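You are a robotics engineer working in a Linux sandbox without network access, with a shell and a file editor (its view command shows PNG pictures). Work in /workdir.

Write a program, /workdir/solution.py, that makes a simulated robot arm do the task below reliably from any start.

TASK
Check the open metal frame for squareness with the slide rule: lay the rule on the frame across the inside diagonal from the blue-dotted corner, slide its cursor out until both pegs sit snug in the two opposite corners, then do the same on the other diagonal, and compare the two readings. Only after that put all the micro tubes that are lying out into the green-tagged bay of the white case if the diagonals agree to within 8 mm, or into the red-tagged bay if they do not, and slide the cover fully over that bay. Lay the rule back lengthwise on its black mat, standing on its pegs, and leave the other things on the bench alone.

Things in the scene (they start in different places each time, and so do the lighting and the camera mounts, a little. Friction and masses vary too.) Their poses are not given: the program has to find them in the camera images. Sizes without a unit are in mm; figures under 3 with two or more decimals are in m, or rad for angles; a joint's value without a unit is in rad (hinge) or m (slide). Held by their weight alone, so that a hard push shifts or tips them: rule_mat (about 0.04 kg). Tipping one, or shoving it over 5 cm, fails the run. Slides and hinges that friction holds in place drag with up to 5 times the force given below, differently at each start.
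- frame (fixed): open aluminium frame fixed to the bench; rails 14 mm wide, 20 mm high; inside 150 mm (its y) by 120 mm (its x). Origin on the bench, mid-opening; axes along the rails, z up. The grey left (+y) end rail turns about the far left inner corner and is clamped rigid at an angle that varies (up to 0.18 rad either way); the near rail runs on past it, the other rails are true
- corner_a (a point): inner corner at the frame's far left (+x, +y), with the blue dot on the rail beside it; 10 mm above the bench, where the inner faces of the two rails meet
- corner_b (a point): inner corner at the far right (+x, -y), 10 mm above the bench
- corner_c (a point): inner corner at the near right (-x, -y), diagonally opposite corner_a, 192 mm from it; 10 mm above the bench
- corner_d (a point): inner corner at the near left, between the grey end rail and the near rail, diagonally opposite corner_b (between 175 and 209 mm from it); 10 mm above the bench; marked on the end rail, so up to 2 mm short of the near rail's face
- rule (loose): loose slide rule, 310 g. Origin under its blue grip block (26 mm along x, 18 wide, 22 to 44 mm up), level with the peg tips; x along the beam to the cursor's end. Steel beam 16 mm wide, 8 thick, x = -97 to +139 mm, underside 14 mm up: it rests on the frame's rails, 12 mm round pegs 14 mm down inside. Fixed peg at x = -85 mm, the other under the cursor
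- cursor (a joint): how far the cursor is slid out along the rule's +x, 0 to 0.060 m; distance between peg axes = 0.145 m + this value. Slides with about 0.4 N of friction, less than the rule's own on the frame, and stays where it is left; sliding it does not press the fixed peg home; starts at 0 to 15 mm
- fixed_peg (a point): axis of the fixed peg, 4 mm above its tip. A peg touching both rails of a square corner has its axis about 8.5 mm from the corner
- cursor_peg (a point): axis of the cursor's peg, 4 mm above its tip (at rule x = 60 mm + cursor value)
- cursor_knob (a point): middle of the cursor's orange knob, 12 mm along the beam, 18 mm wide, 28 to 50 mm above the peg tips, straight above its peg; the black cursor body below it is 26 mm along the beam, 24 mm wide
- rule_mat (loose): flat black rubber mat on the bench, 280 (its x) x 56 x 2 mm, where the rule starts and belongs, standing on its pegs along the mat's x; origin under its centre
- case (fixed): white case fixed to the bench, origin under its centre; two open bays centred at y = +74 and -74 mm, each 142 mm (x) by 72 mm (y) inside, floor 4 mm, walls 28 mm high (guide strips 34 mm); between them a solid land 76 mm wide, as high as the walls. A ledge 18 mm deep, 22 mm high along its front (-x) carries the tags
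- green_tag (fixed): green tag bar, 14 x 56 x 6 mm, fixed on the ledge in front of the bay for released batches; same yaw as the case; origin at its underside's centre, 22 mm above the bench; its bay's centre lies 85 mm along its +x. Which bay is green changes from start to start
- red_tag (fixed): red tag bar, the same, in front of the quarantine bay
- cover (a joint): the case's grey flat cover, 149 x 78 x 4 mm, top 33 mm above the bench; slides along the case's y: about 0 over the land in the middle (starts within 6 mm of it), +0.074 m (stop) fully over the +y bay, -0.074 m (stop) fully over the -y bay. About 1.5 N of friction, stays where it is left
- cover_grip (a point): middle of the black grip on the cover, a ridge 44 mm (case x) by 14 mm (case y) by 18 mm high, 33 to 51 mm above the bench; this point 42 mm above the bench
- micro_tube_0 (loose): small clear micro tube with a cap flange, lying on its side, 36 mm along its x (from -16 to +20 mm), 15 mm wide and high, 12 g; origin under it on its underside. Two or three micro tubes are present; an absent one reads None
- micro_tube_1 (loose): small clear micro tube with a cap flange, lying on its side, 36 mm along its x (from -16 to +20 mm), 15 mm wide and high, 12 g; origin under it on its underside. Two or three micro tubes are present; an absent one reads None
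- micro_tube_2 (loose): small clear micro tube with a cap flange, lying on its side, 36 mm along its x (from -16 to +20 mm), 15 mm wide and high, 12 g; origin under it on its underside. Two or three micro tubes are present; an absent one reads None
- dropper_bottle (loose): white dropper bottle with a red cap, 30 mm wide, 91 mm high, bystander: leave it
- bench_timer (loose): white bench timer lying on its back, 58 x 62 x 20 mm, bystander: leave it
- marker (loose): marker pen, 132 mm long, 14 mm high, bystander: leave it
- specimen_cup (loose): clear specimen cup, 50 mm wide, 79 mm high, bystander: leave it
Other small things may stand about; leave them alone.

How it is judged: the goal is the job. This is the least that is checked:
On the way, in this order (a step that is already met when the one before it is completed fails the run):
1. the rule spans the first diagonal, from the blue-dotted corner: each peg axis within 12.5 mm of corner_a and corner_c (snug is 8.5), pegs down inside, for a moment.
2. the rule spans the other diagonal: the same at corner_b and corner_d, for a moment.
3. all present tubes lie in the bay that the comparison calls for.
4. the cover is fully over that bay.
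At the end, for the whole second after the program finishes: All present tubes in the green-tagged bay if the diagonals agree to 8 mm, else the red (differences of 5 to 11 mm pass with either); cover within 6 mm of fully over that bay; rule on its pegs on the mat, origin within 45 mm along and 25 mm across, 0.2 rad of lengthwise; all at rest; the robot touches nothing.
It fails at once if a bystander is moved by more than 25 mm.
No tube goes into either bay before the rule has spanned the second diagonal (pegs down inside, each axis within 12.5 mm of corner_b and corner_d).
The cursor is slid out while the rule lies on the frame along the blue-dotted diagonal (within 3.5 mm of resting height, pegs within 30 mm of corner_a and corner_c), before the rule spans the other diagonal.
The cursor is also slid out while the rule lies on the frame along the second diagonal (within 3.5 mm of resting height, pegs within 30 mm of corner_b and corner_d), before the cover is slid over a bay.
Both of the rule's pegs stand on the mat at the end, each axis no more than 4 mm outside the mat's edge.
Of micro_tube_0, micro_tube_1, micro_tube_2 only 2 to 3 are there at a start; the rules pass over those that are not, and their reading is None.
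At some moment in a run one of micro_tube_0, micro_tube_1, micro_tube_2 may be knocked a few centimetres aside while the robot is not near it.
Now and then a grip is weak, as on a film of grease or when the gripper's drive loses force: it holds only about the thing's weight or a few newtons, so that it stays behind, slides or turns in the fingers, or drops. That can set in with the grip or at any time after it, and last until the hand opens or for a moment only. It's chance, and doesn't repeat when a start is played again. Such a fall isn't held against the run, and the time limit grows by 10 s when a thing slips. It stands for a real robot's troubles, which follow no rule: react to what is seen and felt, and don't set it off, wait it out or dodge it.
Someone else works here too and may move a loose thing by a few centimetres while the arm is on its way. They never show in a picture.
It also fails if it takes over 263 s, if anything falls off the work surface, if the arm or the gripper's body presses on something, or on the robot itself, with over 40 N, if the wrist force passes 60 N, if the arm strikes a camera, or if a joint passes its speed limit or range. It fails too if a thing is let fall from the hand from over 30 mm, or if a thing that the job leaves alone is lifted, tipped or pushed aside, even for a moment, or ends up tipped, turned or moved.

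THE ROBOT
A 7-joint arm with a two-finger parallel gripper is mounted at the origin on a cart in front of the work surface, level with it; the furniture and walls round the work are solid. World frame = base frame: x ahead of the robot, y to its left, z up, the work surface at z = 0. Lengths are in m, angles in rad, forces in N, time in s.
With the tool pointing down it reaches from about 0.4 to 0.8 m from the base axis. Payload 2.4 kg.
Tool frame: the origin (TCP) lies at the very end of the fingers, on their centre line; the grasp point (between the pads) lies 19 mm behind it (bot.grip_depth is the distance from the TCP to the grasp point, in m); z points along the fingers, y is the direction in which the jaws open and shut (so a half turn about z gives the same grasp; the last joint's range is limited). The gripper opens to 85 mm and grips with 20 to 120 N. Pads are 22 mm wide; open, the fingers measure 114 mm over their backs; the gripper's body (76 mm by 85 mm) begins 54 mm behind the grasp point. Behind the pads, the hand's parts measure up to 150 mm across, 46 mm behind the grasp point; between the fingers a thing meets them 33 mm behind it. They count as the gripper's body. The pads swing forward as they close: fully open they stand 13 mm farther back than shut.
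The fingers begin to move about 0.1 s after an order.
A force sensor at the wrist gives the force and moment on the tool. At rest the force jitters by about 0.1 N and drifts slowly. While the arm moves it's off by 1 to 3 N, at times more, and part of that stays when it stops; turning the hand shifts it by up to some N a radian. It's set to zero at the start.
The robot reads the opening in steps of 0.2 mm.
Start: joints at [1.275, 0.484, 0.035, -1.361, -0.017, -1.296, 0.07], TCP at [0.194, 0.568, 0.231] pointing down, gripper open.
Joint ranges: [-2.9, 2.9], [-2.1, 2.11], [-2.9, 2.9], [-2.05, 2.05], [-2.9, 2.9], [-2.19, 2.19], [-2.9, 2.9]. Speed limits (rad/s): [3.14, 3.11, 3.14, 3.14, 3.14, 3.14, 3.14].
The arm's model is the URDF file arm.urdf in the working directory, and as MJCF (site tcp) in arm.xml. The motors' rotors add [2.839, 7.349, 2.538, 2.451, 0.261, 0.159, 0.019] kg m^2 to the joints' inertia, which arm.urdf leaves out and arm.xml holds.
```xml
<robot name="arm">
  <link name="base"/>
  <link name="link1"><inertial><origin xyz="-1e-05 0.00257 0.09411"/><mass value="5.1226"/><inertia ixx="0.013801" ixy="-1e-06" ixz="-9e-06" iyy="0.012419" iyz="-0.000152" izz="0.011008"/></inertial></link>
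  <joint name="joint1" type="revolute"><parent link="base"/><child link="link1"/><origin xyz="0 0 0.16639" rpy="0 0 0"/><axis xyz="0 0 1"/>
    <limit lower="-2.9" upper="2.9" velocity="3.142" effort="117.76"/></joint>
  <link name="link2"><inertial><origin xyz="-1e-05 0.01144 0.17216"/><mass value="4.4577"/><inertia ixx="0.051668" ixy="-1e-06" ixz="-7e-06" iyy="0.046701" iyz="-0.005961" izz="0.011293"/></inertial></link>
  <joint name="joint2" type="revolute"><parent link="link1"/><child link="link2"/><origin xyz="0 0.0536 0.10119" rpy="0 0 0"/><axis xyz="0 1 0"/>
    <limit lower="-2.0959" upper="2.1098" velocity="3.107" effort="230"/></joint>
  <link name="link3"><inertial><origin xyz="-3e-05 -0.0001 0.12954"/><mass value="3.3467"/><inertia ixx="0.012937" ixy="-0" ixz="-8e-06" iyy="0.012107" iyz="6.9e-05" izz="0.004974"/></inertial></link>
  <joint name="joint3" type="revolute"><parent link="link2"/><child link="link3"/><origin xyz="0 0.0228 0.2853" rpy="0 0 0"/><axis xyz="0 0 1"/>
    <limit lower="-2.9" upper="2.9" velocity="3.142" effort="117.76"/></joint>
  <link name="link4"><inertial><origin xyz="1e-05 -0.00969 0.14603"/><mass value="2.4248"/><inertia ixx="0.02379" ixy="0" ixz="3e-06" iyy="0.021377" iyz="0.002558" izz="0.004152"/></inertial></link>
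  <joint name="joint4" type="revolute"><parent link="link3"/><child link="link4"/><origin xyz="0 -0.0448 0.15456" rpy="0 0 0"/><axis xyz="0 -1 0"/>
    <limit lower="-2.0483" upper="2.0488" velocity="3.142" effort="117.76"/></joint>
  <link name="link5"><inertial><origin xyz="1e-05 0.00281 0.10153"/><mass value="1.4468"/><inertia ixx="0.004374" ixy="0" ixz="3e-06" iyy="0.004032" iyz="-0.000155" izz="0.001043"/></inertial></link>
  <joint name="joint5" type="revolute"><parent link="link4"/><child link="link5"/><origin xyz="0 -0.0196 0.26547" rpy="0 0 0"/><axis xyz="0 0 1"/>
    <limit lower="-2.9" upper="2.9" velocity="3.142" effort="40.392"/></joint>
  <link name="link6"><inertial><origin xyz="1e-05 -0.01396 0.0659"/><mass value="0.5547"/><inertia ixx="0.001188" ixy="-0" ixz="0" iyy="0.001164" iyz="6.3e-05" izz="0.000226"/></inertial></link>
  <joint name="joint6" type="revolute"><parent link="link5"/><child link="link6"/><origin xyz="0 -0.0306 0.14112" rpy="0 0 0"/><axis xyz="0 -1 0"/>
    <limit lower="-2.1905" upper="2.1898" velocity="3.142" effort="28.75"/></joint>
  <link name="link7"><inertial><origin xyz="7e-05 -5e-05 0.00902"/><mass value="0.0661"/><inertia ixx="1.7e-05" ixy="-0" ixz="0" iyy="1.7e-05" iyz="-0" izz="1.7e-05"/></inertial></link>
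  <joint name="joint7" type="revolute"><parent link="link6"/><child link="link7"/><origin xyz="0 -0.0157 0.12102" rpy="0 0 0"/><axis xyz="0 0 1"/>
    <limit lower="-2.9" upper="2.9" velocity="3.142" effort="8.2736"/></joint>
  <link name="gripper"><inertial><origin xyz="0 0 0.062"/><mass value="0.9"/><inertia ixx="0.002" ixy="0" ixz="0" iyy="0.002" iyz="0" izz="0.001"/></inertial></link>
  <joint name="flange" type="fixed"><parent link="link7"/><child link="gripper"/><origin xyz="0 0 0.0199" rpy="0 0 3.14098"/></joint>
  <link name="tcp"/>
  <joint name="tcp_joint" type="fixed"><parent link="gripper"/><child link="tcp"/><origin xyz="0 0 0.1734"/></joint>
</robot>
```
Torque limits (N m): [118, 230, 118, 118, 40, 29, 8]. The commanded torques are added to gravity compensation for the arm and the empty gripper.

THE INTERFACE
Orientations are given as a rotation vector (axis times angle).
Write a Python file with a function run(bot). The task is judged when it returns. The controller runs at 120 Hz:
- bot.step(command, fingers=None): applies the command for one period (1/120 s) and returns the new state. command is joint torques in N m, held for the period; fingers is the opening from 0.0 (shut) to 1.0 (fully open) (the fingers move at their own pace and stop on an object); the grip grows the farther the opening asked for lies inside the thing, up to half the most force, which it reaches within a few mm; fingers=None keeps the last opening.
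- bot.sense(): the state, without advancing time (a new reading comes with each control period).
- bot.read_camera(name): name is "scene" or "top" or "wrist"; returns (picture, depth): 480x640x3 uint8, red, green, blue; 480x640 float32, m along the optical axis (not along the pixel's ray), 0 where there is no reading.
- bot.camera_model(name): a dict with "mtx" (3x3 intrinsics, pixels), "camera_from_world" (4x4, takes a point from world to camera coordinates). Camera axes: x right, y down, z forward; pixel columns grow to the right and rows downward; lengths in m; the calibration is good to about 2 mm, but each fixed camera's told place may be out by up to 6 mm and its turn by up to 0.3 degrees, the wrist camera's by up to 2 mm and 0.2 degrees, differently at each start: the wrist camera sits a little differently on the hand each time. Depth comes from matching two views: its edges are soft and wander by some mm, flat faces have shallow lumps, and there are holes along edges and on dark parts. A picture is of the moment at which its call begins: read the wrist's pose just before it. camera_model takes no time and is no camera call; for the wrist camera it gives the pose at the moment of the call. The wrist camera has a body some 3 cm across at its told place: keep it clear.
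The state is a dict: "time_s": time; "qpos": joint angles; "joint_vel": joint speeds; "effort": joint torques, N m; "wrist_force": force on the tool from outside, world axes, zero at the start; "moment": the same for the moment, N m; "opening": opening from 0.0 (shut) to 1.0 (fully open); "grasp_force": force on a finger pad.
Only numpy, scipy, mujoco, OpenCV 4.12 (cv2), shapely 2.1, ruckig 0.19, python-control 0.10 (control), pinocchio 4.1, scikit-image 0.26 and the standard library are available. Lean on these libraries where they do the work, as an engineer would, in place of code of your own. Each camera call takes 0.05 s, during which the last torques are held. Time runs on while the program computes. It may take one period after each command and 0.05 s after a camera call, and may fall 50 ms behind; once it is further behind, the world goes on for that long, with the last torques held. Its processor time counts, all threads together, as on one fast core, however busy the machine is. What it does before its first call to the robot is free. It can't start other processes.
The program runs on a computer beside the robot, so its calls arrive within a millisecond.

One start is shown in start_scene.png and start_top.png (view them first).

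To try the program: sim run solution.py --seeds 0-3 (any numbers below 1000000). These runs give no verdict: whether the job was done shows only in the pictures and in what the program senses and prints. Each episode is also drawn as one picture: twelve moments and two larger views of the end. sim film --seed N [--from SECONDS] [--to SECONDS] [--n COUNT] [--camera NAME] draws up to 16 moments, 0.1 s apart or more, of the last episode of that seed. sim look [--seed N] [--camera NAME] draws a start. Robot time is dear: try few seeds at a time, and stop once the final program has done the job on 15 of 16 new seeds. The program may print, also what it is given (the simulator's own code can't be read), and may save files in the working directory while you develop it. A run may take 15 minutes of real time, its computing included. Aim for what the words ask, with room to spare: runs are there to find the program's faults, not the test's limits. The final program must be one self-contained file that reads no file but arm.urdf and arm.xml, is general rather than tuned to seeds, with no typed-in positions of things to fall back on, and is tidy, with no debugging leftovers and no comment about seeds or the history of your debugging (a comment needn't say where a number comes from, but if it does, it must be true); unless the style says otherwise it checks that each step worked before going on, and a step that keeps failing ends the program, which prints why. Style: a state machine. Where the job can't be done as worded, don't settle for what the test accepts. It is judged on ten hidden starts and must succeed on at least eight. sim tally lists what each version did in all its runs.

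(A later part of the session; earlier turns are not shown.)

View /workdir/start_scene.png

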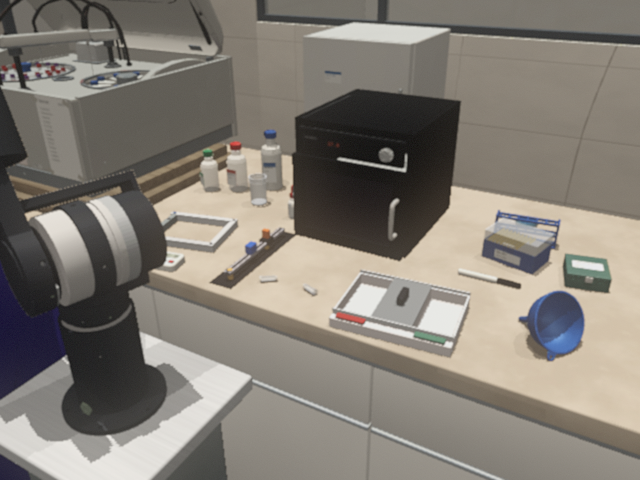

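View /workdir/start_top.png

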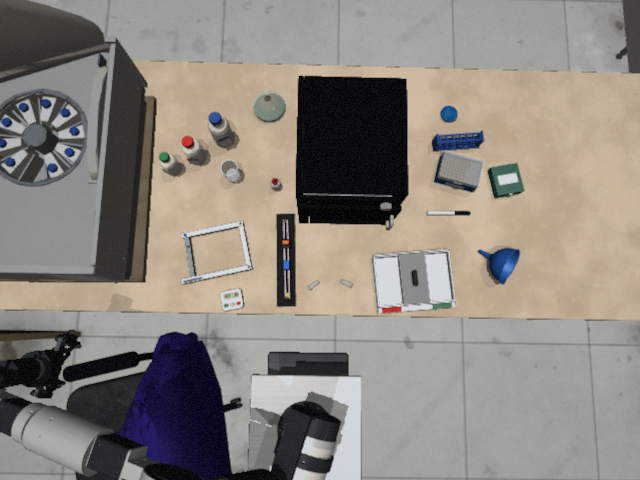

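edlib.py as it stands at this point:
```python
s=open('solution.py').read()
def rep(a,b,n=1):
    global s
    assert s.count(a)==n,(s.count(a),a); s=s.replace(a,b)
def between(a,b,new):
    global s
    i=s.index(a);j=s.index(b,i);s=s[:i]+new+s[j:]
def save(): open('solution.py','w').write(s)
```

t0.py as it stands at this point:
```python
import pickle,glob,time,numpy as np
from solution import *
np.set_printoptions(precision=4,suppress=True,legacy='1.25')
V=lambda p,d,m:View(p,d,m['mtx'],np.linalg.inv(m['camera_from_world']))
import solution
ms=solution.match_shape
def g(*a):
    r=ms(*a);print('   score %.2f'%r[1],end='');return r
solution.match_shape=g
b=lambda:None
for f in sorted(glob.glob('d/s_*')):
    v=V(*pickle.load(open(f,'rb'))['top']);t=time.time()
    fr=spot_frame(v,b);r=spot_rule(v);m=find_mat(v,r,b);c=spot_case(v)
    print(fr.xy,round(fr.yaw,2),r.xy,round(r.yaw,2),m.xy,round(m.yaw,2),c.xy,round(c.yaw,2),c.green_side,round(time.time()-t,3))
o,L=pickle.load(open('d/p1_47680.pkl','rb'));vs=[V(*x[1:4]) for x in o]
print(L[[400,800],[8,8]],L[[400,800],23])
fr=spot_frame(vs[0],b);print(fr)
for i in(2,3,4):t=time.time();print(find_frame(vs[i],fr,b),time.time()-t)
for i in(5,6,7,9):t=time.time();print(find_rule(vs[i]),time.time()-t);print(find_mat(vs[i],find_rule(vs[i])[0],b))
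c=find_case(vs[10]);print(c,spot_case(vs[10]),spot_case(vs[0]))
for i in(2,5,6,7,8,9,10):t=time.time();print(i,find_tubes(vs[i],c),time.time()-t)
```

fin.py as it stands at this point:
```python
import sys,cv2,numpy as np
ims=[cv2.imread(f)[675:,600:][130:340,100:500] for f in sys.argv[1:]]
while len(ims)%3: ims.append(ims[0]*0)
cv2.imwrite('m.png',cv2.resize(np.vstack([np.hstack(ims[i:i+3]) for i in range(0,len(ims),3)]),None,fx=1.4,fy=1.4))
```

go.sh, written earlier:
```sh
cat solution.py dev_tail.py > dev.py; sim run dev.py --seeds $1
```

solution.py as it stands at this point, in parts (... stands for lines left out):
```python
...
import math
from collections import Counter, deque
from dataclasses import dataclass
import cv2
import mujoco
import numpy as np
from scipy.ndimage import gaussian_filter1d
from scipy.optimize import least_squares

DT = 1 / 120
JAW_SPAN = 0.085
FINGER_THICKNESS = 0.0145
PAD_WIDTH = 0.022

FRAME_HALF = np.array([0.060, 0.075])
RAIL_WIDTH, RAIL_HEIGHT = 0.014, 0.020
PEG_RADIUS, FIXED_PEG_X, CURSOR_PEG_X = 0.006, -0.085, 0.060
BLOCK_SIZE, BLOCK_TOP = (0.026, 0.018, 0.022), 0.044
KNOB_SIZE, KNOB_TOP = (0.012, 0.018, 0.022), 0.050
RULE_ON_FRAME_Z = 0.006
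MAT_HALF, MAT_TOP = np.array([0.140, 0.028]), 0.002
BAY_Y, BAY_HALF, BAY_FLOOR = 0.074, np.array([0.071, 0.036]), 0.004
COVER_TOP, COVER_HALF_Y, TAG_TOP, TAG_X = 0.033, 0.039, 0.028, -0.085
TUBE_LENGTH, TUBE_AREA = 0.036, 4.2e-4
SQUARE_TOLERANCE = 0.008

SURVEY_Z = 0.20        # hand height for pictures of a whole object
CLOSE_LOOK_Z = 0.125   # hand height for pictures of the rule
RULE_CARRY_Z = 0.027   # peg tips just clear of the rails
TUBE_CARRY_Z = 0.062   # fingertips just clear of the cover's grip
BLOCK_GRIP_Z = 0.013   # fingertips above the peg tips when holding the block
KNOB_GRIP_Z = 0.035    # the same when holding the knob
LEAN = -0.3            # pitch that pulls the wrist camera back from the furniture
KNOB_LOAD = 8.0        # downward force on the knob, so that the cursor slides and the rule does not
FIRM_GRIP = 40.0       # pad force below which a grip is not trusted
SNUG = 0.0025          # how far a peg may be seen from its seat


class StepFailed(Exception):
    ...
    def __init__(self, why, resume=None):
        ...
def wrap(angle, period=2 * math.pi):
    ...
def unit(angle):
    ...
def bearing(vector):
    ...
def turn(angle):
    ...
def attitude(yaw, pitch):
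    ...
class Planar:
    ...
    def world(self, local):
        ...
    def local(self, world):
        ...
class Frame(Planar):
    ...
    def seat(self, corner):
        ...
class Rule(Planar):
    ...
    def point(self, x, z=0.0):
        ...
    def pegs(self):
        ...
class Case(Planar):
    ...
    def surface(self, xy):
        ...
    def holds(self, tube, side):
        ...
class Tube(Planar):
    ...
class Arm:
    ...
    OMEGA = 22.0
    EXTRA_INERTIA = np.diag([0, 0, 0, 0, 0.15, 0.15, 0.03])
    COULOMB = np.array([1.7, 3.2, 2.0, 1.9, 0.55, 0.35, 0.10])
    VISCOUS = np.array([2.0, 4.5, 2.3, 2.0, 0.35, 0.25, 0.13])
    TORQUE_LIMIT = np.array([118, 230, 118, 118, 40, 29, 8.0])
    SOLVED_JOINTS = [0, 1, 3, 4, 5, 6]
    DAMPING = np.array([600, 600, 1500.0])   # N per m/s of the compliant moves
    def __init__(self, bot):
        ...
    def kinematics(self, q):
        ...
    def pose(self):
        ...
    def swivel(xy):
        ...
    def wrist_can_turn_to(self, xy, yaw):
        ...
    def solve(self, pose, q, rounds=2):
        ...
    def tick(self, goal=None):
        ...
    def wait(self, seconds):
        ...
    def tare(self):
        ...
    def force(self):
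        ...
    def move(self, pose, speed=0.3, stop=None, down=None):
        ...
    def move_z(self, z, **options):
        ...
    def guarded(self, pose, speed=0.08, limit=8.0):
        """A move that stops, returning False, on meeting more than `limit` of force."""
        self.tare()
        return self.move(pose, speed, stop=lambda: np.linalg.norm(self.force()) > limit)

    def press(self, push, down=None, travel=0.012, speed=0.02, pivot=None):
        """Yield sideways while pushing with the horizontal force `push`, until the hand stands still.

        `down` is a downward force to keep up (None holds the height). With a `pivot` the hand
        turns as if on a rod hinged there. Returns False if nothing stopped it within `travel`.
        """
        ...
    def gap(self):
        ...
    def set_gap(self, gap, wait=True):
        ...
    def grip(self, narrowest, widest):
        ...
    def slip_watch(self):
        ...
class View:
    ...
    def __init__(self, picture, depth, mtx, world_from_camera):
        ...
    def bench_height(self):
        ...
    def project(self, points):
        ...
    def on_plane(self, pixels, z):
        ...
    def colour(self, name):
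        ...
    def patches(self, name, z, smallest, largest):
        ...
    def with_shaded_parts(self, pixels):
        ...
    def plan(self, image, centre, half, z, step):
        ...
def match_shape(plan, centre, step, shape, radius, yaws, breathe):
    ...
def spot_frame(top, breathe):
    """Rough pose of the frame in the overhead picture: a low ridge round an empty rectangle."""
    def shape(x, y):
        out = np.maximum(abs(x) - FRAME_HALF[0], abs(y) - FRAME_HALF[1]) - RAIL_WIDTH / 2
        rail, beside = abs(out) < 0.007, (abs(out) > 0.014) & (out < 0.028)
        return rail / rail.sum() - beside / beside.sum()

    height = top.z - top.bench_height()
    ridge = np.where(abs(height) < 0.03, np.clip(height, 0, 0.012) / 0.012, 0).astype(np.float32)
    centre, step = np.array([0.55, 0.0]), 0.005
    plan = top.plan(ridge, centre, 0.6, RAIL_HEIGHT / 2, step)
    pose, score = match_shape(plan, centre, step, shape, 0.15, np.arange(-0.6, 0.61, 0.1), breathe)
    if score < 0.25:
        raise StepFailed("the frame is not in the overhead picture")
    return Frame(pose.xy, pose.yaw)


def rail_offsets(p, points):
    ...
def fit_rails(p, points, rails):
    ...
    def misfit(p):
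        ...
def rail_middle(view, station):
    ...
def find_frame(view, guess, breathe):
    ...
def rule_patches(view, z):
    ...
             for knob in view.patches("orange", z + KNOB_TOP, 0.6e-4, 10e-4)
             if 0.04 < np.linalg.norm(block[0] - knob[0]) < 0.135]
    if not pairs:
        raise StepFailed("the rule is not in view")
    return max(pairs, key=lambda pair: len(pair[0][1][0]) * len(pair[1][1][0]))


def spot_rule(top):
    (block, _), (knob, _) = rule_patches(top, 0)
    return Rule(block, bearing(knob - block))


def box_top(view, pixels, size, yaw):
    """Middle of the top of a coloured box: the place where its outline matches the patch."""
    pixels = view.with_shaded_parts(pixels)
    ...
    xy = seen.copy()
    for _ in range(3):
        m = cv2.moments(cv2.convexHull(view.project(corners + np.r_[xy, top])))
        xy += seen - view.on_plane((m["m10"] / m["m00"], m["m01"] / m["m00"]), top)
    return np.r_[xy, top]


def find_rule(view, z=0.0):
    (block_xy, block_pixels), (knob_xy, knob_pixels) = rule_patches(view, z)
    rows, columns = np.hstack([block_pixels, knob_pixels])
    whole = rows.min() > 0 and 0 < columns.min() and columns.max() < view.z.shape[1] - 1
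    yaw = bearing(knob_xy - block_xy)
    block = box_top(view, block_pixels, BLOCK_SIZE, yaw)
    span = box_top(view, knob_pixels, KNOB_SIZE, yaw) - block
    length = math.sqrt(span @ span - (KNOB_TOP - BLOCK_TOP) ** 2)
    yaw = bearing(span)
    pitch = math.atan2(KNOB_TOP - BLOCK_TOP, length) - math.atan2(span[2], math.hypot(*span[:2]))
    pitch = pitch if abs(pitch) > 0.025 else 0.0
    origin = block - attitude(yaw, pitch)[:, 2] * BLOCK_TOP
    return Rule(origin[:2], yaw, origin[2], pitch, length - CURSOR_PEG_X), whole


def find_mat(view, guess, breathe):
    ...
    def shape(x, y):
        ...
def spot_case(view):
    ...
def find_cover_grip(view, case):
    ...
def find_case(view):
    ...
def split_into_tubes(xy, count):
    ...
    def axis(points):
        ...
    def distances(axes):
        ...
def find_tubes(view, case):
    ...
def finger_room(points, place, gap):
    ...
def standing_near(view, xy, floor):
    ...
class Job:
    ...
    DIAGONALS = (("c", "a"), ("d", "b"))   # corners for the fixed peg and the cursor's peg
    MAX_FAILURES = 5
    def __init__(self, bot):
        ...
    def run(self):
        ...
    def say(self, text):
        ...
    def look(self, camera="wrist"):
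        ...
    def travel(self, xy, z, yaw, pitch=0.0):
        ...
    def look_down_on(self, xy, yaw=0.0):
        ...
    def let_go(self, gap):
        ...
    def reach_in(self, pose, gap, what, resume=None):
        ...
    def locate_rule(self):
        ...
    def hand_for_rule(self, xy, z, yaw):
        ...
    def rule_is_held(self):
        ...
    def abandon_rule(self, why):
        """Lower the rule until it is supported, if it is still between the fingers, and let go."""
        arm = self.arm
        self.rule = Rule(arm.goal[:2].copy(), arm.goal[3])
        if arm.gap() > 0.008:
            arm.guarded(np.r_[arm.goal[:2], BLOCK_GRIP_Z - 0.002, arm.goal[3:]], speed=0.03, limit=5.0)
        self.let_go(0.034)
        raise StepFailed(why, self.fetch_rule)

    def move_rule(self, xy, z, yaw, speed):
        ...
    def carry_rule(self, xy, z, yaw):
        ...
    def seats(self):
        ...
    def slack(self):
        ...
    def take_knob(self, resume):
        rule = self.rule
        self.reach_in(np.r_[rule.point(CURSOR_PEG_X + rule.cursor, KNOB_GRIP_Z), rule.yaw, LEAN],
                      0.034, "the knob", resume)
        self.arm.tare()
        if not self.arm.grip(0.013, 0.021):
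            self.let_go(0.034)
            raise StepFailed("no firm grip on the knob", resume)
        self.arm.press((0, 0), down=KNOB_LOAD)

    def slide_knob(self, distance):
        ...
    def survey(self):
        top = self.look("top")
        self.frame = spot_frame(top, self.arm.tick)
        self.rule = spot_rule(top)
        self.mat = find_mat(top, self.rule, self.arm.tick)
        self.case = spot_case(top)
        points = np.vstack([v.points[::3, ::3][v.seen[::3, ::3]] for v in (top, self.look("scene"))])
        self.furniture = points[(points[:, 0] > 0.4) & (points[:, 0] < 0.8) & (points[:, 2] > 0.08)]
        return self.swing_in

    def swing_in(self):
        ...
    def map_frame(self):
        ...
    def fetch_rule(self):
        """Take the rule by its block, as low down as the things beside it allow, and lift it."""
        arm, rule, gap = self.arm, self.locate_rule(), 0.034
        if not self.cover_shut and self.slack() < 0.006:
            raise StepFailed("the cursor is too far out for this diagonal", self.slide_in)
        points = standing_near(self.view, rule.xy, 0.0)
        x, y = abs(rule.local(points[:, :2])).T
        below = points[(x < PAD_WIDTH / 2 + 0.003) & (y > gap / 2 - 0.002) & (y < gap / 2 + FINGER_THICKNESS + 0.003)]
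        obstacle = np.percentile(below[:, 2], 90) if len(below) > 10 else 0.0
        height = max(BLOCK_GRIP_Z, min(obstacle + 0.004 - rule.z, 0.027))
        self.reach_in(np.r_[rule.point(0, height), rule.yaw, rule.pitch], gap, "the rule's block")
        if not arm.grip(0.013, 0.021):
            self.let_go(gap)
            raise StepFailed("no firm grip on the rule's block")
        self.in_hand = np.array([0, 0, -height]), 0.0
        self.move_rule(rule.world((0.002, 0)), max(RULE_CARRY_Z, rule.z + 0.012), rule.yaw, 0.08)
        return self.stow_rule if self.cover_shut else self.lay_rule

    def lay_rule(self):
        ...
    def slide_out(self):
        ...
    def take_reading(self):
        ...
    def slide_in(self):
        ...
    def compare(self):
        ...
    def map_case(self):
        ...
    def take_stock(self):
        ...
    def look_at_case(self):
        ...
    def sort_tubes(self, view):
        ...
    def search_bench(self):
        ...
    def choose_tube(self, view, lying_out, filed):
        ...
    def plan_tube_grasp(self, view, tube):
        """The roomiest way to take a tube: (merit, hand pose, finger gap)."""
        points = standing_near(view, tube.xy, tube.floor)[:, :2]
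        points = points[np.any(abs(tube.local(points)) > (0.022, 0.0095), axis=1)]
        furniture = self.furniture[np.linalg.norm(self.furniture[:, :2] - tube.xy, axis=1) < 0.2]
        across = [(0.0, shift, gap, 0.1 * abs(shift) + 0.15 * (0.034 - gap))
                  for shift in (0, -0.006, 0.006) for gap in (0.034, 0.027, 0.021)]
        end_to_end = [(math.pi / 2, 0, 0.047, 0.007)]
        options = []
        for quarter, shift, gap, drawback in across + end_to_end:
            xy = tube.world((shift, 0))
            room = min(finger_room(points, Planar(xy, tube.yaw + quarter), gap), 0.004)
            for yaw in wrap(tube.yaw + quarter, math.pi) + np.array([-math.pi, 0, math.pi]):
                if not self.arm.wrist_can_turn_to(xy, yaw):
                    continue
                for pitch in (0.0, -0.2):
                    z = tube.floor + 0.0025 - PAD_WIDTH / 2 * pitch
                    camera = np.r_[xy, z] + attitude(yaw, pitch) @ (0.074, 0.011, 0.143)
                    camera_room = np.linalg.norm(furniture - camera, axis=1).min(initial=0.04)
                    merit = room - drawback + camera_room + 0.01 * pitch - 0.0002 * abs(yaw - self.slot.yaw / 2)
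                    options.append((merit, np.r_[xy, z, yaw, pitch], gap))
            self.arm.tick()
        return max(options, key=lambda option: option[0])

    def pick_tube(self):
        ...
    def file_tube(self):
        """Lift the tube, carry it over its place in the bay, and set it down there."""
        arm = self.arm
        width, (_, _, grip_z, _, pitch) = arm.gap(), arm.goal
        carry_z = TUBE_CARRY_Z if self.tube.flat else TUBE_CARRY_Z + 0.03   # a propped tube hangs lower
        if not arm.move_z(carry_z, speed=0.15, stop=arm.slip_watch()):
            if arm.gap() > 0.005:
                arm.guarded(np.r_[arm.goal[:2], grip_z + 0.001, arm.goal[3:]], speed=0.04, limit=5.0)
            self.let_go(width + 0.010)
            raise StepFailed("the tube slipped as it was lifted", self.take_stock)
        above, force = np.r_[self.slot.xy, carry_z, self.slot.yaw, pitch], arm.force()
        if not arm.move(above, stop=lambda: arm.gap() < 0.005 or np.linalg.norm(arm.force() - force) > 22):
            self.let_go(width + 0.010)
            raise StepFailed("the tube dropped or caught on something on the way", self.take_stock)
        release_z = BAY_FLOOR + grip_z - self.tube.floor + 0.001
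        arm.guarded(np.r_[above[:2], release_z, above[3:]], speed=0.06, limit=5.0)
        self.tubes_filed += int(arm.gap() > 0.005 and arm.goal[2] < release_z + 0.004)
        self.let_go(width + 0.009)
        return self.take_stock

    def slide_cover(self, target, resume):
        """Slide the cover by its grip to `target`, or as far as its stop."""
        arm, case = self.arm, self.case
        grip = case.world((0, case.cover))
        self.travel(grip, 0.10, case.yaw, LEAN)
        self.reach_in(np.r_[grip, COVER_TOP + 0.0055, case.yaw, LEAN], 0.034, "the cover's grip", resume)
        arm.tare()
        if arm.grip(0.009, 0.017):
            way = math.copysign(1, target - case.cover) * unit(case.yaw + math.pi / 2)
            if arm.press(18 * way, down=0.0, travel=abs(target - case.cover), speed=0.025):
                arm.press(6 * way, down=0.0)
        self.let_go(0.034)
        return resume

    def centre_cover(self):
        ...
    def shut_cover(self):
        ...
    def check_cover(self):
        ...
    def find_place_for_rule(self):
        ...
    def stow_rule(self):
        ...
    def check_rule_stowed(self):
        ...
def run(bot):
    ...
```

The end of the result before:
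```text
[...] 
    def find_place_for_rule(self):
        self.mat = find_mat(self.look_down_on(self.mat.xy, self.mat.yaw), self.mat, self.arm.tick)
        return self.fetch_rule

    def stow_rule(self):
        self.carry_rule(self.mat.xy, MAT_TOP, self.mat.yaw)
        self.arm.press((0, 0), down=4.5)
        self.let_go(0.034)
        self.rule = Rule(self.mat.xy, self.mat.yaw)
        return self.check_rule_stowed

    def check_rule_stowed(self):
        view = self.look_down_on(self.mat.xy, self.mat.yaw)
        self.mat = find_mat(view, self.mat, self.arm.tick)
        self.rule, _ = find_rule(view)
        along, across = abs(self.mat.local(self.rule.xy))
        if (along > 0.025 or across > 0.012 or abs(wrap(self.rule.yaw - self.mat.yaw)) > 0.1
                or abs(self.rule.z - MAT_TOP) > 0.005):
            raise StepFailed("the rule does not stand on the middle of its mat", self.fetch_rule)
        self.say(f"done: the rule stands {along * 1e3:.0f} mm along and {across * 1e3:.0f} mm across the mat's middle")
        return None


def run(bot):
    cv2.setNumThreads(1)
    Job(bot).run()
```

```bash
cd /workdir; cat > ed.py <<'E'
from edlib import *
import edlib
rep('''        self.tare()
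        return self.move(pose, speed, stop=lambda: np.linalg.norm(self.force()) > limit)
''','''        self.tare()
        for _ in range(4):
            if self.move(pose, speed, stop=lambda: np.linalg.norm(self.force()) > limit):
                return True
            self.wait(0.1)
            if np.linalg.norm(self.force()) > limit / 2:   # a real contact is still felt at rest
                break
        return False
''')
between("        above, force = np.r_[self.slot.xy","        release_z =",'''        above, force = np.r_[self.slot.xy, carry_z, self.slot.yaw, pitch], arm.force()
        while not arm.move(above, stop=lambda: arm.gap() < 0.005 or np.linalg.norm(arm.force() - force) > 22):
            if arm.gap() < 0.005:
                raise StepFailed("the tube dropped on the way", self.take_stock)
            self.say("the tube caught on something; lifting it higher")
            above[2] = min(above[2] + 0.03, SURVEY_Z)
            arm.move_z(above[2])
            force = arm.force()
''')
rep("centre, step = np.array([0.55, 0.0]), 0.005","centre, step = np.array([np.mean(REACH), 0.0]), 0.005")
rep("(points[:, 0] > 0.4) & (points[:, 0] < 0.8)","(points[:, 0] > REACH[0]) & (points[:, 0] < REACH[1])")
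rep("JAW_SPAN = 0.085\n","REACH = (0.4, 0.8)\nJAW_SPAN = 0.085\n")
rep("PAD_WIDTH = 0.022\n","PAD_WIDTH = 0.022\nCAMERA_ON_HAND = (0.074, 0.011, 0.143)\n")
rep("@ (0.074, 0.011, 0.143)","@ CAMERA_ON_HAND")
rep("arm, rule, gap = self.arm, self.locate_rule(), 0.034","arm, rule, gap = self.arm, self.locate_rule(), OPEN_GAP")
rep("0.15 * (0.034 - gap)","0.15 * (OPEN_GAP - gap)")
rep("for gap in (0.034, ","for gap in (OPEN_GAP, ")
rep('0.034, "the','OPEN_GAP, "the',2)
edlib.s=edlib.s.replace("let_go(0.034)","let_go(OPEN_GAP)")
rep("LEAN = -0.3 ","OPEN_GAP = 0.034       # finger gap for reaching round the block, the knob, a tube or the cover's grip\nLEAN = -0.3 ")
rep("def find_rule(view, z=0.0):\n",'def find_rule(view, z=0.0):\n    """The rule, at about height z, from its block and knob; and whether both are wholly in the picture."""\n')
rep("def spot_rule(top):\n",'def spot_rule(top):\n    """Rough pose of the rule in the overhead picture."""\n')
save()
E
python ed.py; python t0.py 2>&1| head -12 | cut -c1-60; awk 'length>120' solution.py; rm -f d/r_*; sim run solution.py --seeds 100-107
```

```text
   score 0.53   score 0.79[0.505 0.305] -0.2 [0.4692 0.0743]
   score 0.65   score 0.30[0.5   0.265] -0.0 [0.4638 0.0548]
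   score 0.65   score 0.99[0.525 0.275] 0.2 [0.4637 0.0758] 
   score 0.61   score 0.73[0.535 0.265] -0.2 [0.4642 0.0802]
   score 0.52   score 0.82[0.54 0.3 ] -0.1 [0.4739 0.0752] 0
   score 0.66   score 0.94[0.515 0.265] -0.1 [0.4495 0.0665]
   score 0.64   score 1.02[0.51 0.29] -0.2 [0.4693 0.0654] 0
   score 0.56   score 0.66[0.525 0.3  ] -0.3 [0.4627 0.0807]
   score 0.72   score 0.71[0.525 0.26 ] -0.0 [0.4594 0.0619]
   score 0.63   score 0.61[0.535 0.295] -0.2 [0.4848 0.072 ]
   score 0.63   score 0.94[0.515 0.305] -0.2 [0.4631 0.082 ]
   score 0.52   score 0.86[0.49 0.28] -0.3 [0.4664 0.0643] 0
seed 100: ran (140.92 s)
  peaks (forces smoothed over 0.04 s; joint_speed as a share of its limit): {'wrist_N': 20.93, 'joint_speed': 0.7}; upsets: ['micro_tube_2 knocked at 12.6 s']
  printed:
    [ 31.0 s] diagonal 1: 174.2 mm between the pegs, which are 0.3 and 0.5 mm from their seats
    [ 58.3 s] diagonal 2: 162.2 mm between the pegs, which are 0.1 and 0.0 mm from their seats
    [ 65.0 s] the readings differ by 12.1 mm: red bay
    [ 70.9 s] 3 tubes are lying out
    [ 83.4 s] 1 of 3 tubes seen in the bay
    [ 96.7 s] 2 of 3 tubes seen in the bay
    [110.5 s] 3 of 3 tubes seen in the bay
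    [139.6 s] done: the rule stands 21 mm along and 1 mm across the mat's middle
seed 101: ran (130.15 s)
  peaks (forces smoothed over 0.04 s; joint_speed as a share of its limit): {'wrist_N': 21.74, 'joint_speed': 0.61}; upsets: ['micro_tube_0 knocked at 28.5 s']
  printed:
    [ 29.0 s] diagonal 1: 175.0 mm between the pegs, which are 0.9 and 0.3 mm from their seats
    [ 58.8 s] diagonal 2: 179.5 mm between the pegs, which are 0.5 and 0.1 mm from their seats
    [ 66.8 s] the readings differ by 4.5 mm: green bay
    [ 72.6 s] 2 tubes are lying out
    [ 85.4 s] 1 of 2 tubes seen in the bay
    [ 99.5 s] 2 of 2 tubes seen in the bay
    [128.8 s] done: the rule stands 1 mm along and 0 mm across the mat's middle
seed 102: ran (144.64 s)
  peaks (forces smoothed over 0.04 s; joint_speed as a share of its limit): {'wrist_N': 22.28, 'joint_speed': 0.62}; upsets: ['micro_tube_0 was moved 26 mm at 6.9 s', 'micro_tube_1 knocked at 11.7 s']
  printed:
    [ 32.5 s] diagonal 1: 175.7 mm between the pegs, which are 1.2 and 0.5 mm from their seats
    [ 59.2 s] diagonal 2: 173.7 mm between the pegs, which are 0.3 and 0.4 mm from their seats
    [ 66.6 s] the readings differ by 2.0 mm: green bay
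    [ 72.5 s] 3 tubes are lying out
    [ 86.6 s] 1 of 3 tubes seen in the bay
    [100.3 s] 2 of 3 tubes seen in the bay
    [114.3 s] 3 of 3 tubes seen in the bay
    [143.3 s] done: the rule stands 0 mm along and 0 mm across the mat's middle
seed 103: ran (132.45 s)
  peaks (forces smoothed over 0.04 s; joint_speed as a share of its limit): {'wrist_N': 21.09, 'joint_speed': 0.61}; upsets: ['micro_tube_1 was moved 18 mm at 6.9 s', 'micro_tube_2 knocked at 21.9 s']
  printed:
    [ 29.8 s] diagonal 1: 175.0 mm between the pegs, which are 0.8 and 0.2 mm from their seats
    [ 58.3 s] diagonal 2: 170.3 mm between the pegs, which are 0.1 and 0.2 mm from their seats
    [ 65.6 s] the readings differ by 4.8 mm: green bay
    [ 72.0 s] 2 tubes are lying out
    [ 73.5 s] pick_tube: the tube is no longer where it was seen
    [ 77.4 s] 0 of 2 tubes seen in the bay
    [ 88.0 s] 1 of 2 tubes seen in the bay
    [101.7 s] 2 of 2 tubes seen in the bay
    [131.2 s] done: the rule stands 3 mm along and 0 mm across the mat's middle
seed 104: ran (140.62 s)
  peaks (forces smoothed over 0.04 s; joint_speed as a share of its limit): {'wrist_N': 20.94, 'joint_speed': 0.66}; upsets: ['micro_tube_1 knocked at 27.2 s']
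  printed:
    [ 31.4 s] diagonal 1: 175.0 mm between the pegs, which are 0.7 and 0.4 mm from their seats
    [ 59.9 s] diagonal 2: 178.0 mm between the pegs, which are 0.5 and 0.4 mm from their seats
    [ 67.8 s] the readings differ by 3.0 mm: green bay
    [ 73.8 s] 2 tubes are lying out
    [ 78.2 s] pick_tube: no firm grip on the tube
    [ 82.3 s] pick_tube: no firm grip on the tube
    [ 94.9 s] 1 of 2 tubes seen in the bay
    [109.5 s] 2 of 2 tubes seen in the bay
    [139.3 s] done: the rule stands 0 mm along and 0 mm across the mat's middle
seed 105: ran (143.4 s)
  peaks (forces smoothed over 0.04 s; joint_speed as a share of its limit): {'wrist_N': 20.27, 'joint_speed': 0.64}; upsets: ['micro_tube_0 was moved 29 mm at 7.2 s', 'micro_tube_1 knocked at 27.3 s']
  printed:
    [ 29.4 s] diagonal 1: 175.0 mm between the pegs, which are 0.1 and 0.2 mm from their seats
    [ 57.7 s] diagonal 2: 173.9 mm between the pegs, which are 0.4 and 0.2 mm from their seats
    [ 65.2 s] the readings differ by 1.1 mm: green bay
    [ 71.1 s] 3 tubes are lying out
    [ 81.9 s] 1 of 3 tubes seen in the bay
    [ 95.3 s] 2 of 3 tubes seen in the bay
    [ 99.7 s] pick_tube: no firm grip on the tube
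    [113.4 s] 3 of 3 tubes seen in the bay
    [142.1 s] done: the rule stands 25 mm along and 1 mm across the mat's middle
seed 106: ran (70.08 s)
  peaks (forces smoothed over 0.04 s; joint_speed as a share of its limit): {'wrist_N': 11.94, 'joint_speed': 0.62}; upsets: ['micro_tube_0 knocked at 42.2 s']
  printed:
    [ 28.7 s] diagonal 1: 175.1 mm between the pegs, which are 0.3 and 0.1 mm from their seats
    [ 55.3 s] diagonal 2: 169.2 mm between the pegs, which are 0.2 and 0.3 mm from their seats
    [ 62.6 s] the readings differ by 5.9 mm: green bay
    [ 66.7 s] map_case: the case's two tags are not in view
    [ 67.2 s] map_case: the case's two tags are not in view
    [ 67.8 s] map_case: the case's two tags are not in view
    [ 68.3 s] map_case: the case's two tags are not in view
    [ 68.8 s] map_case: the case's two tags are not in view
    [ 68.8 s] giving up, because map_case failed 5 times
seed 107: ran (142.12 s)
  peaks (forces smoothed over 0.04 s; joint_speed as a share of its limit): {'wrist_N': 21.33, 'joint_speed': 0.65}; upsets: ['micro_tube_1 knocked at 48.0 s']
  printed:
    [ 30.6 s] diagonal 1: 173.8 mm between the pegs, which are 0.1 and 0.5 mm from their seats
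    [ 59.7 s] diagonal 2: 159.6 mm between the pegs, which are 0.6 and 0.5 mm from their seats
    [ 66.2 s] the readings differ by 14.2 mm: red bay
    [ 72.2 s] 3 tubes are lying out
    [ 83.5 s] 1 of 3 tubes seen in the bay
    [ 96.5 s] 2 of 3 tubes seen in the bay
    [109.7 s] 3 of 3 tubes seen in the bay
    [140.8 s] done: the rule stands 0 mm along and 0 mm across the mat's middle
seed 100 drawn, picture: /workdir/pics/film_42_100.png
seed 101 drawn, picture: /workdir/pics/film_42_101.png
seed 102 drawn, picture: /workdir/pics/film_42_102.png
seed 103 drawn, picture: /workdir/pics/film_42_103.png
seed 104 drawn, picture: /workdir/pics/film_42_104.png
seed 105 drawn, picture: /workdir/pics/film_42_105.png
seed 106 drawn, picture: /workdir/pics/film_42_106.png
seed 107 drawn, picture: /workdir/pics/film_42_107.png
8 run
```

```bash
cd /workdir; python fin.py pics/film_42_10*; cp m.png g.png; (cat solution.py dev_tail.py; cat <<'E'
def _mf(self):
    self.bay_side=1
    for f in (self.find_place_for_rule,lambda:self.look_down_on(self.case.xy,self.case.yaw)):
        f()
    return None
Job.fetch_rule=_mf
E
) > probe.py; sim run probe.py --seeds 106;sim run probe.py --seeds 105; sim run probe.py --seeds 100; bash go.sh 103; ls d/r_*.txt; grep -h "find_mat" d/r_*.txt; grep -h -A8 "readings differ" d/r_*.txt | cut -c1-250
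```

View /workdir/g.png

```text
seed 106: ran (12.23 s)
  peaks (forces smoothed over 0.04 s; joint_speed as a share of its limit): {'wrist_N': 1.09, 'joint_speed': 0.62}
  printed:
    tag 248604 expected 174.9 168.8 shift [-0.6 -0.6  0.4] minq4 -1.73 maxq7 1.54
seed 106 drawn, picture: /workdir/pics/film_43_106.png
1 run
seed 105: ran (12.2 s)
  peaks (forces smoothed over 0.04 s; joint_speed as a share of its limit): {'wrist_N': 1.09, 'joint_speed': 0.6}; upsets: ['micro_tube_0 was moved 29 mm at 9.0 s']
  printed:
    tag 649710 expected 175.2 174.2 shift [-0.8  0.9 -1.2] minq4 -1.73 maxq7 1.54
seed 105 drawn, picture: /workdir/pics/film_44_105.png
1 run
seed 100: ran (12.3 s)
  peaks (forces smoothed over 0.04 s; joint_speed as a share of its limit): {'wrist_N': 1.09, 'joint_speed': 0.62}; upsets: ['micro_tube_2 knocked at 7.6 s']
  printed:
    tag 487467 expected 174.5 162.1 shift [ 0.8 -0.6 -2.3] minq4 -1.73 maxq7 1.50
seed 100 drawn, picture: /workdir/pics/film_45_100.png
1 run
seed 103: ran (132.45 s)
  peaks (forces smoothed over 0.04 s; joint_speed as a share of its limit): {'wrist_N': 21.09, 'joint_speed': 0.61}; upsets: ['micro_tube_1 was moved 18 mm at 6.9 s', 'micro_tube_2 knocked at 21.9 s']
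  printed:
    [ 29.8 s] diagonal 1: 175.0 mm between the pegs, which are 0.8 and 0.2 mm from their seats
    [ 58.3 s] diagonal 2: 170.3 mm between the pegs, which are 0.1 and 0.2 mm from their seats
    [ 65.6 s] the readings differ by 4.8 mm: green bay
    [ 72.0 s] 2 tubes are lying out
    [ 73.5 s] pick_tube: the tube is no longer where it was seen
    [ 77.4 s] 0 of 2 tubes seen in the bay
    [ 88.0 s] 1 of 2 tubes seen in the bay
    [101.7 s] 2 of 2 tubes seen in the bay
    [131.2 s] done: the rule stands 3 mm along and 0 mm across the mat's middle
    tag 631131 expected 175.0 170.1 shift [ 0.7  0.4 -0.7] minq4 -1.99 maxq7 1.61
seed 103 drawn, picture: /workdir/pics/film_46_103.png
1 run
d/r_248604.txt
d/r_487467.txt
d/r_631131.txt
d/r_649710.txt
0.6 v0 find_mat Planar(xy=array([0.4891, 0.0598]), yaw=0.0178)
8.2 v4 find_mat Planar(xy=array([0.4891, 0.0623]), yaw=-0.0021)
0.6 v0 find_mat Planar(xy=array([0.4866, 0.0489]), yaw=-0.0466)
8.3 v4 find_mat Planar(xy=array([0.4641, 0.0589]), yaw=-0.0466)
0.6 v0 find_mat Planar(xy=array([0.4885, 0.0756]), yaw=0.0440)
118.4 v31 find_mat Planar(xy=array([0.486 , 0.0631]), yaw=0.0440)
131.2 v35 find_mat Planar(xy=array([0.4885, 0.0631]), yaw=0.0440)
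0.6 v0 find_mat Planar(xy=array([0.4914, 0.0705]), yaw=0.0530)
8.2 v4 find_mat Planar(xy=array([0.4839, 0.0605]), yaw=0.0530)
SAY the readings differ by 4.8 mm: green bay
69.4 v18 find_case Case(xy=array([ 0.428 , -0.3073]), yaw=-0.1231, green_side=1, cover=0.0013)
71.1 v19 find_tubes []
72.0 v20 find_tubes [Tube(xy=array([ 0.4378, -0.0527]), yaw=2.1723, floor=0.0, flat=True), Tube(xy=array([ 0.4593, -0.0846]), yaw=2.4722, floor=0.0, flat=True)]
SAY 2 tubes are lying out
73.5 v21 find_tubes []
SAY pick_tube: the tube is no longer where it was seen
75.6 v22 find_tubes []
77.4 v23 find_tubes [Tube(xy=array([ 0.4372, -0.0518]), yaw=2.1832, floor=0.0, flat=True), Tube(xy=array([ 0.4597, -0.0852]), yaw=2.5119, floor=0.0, flat=True)]
```

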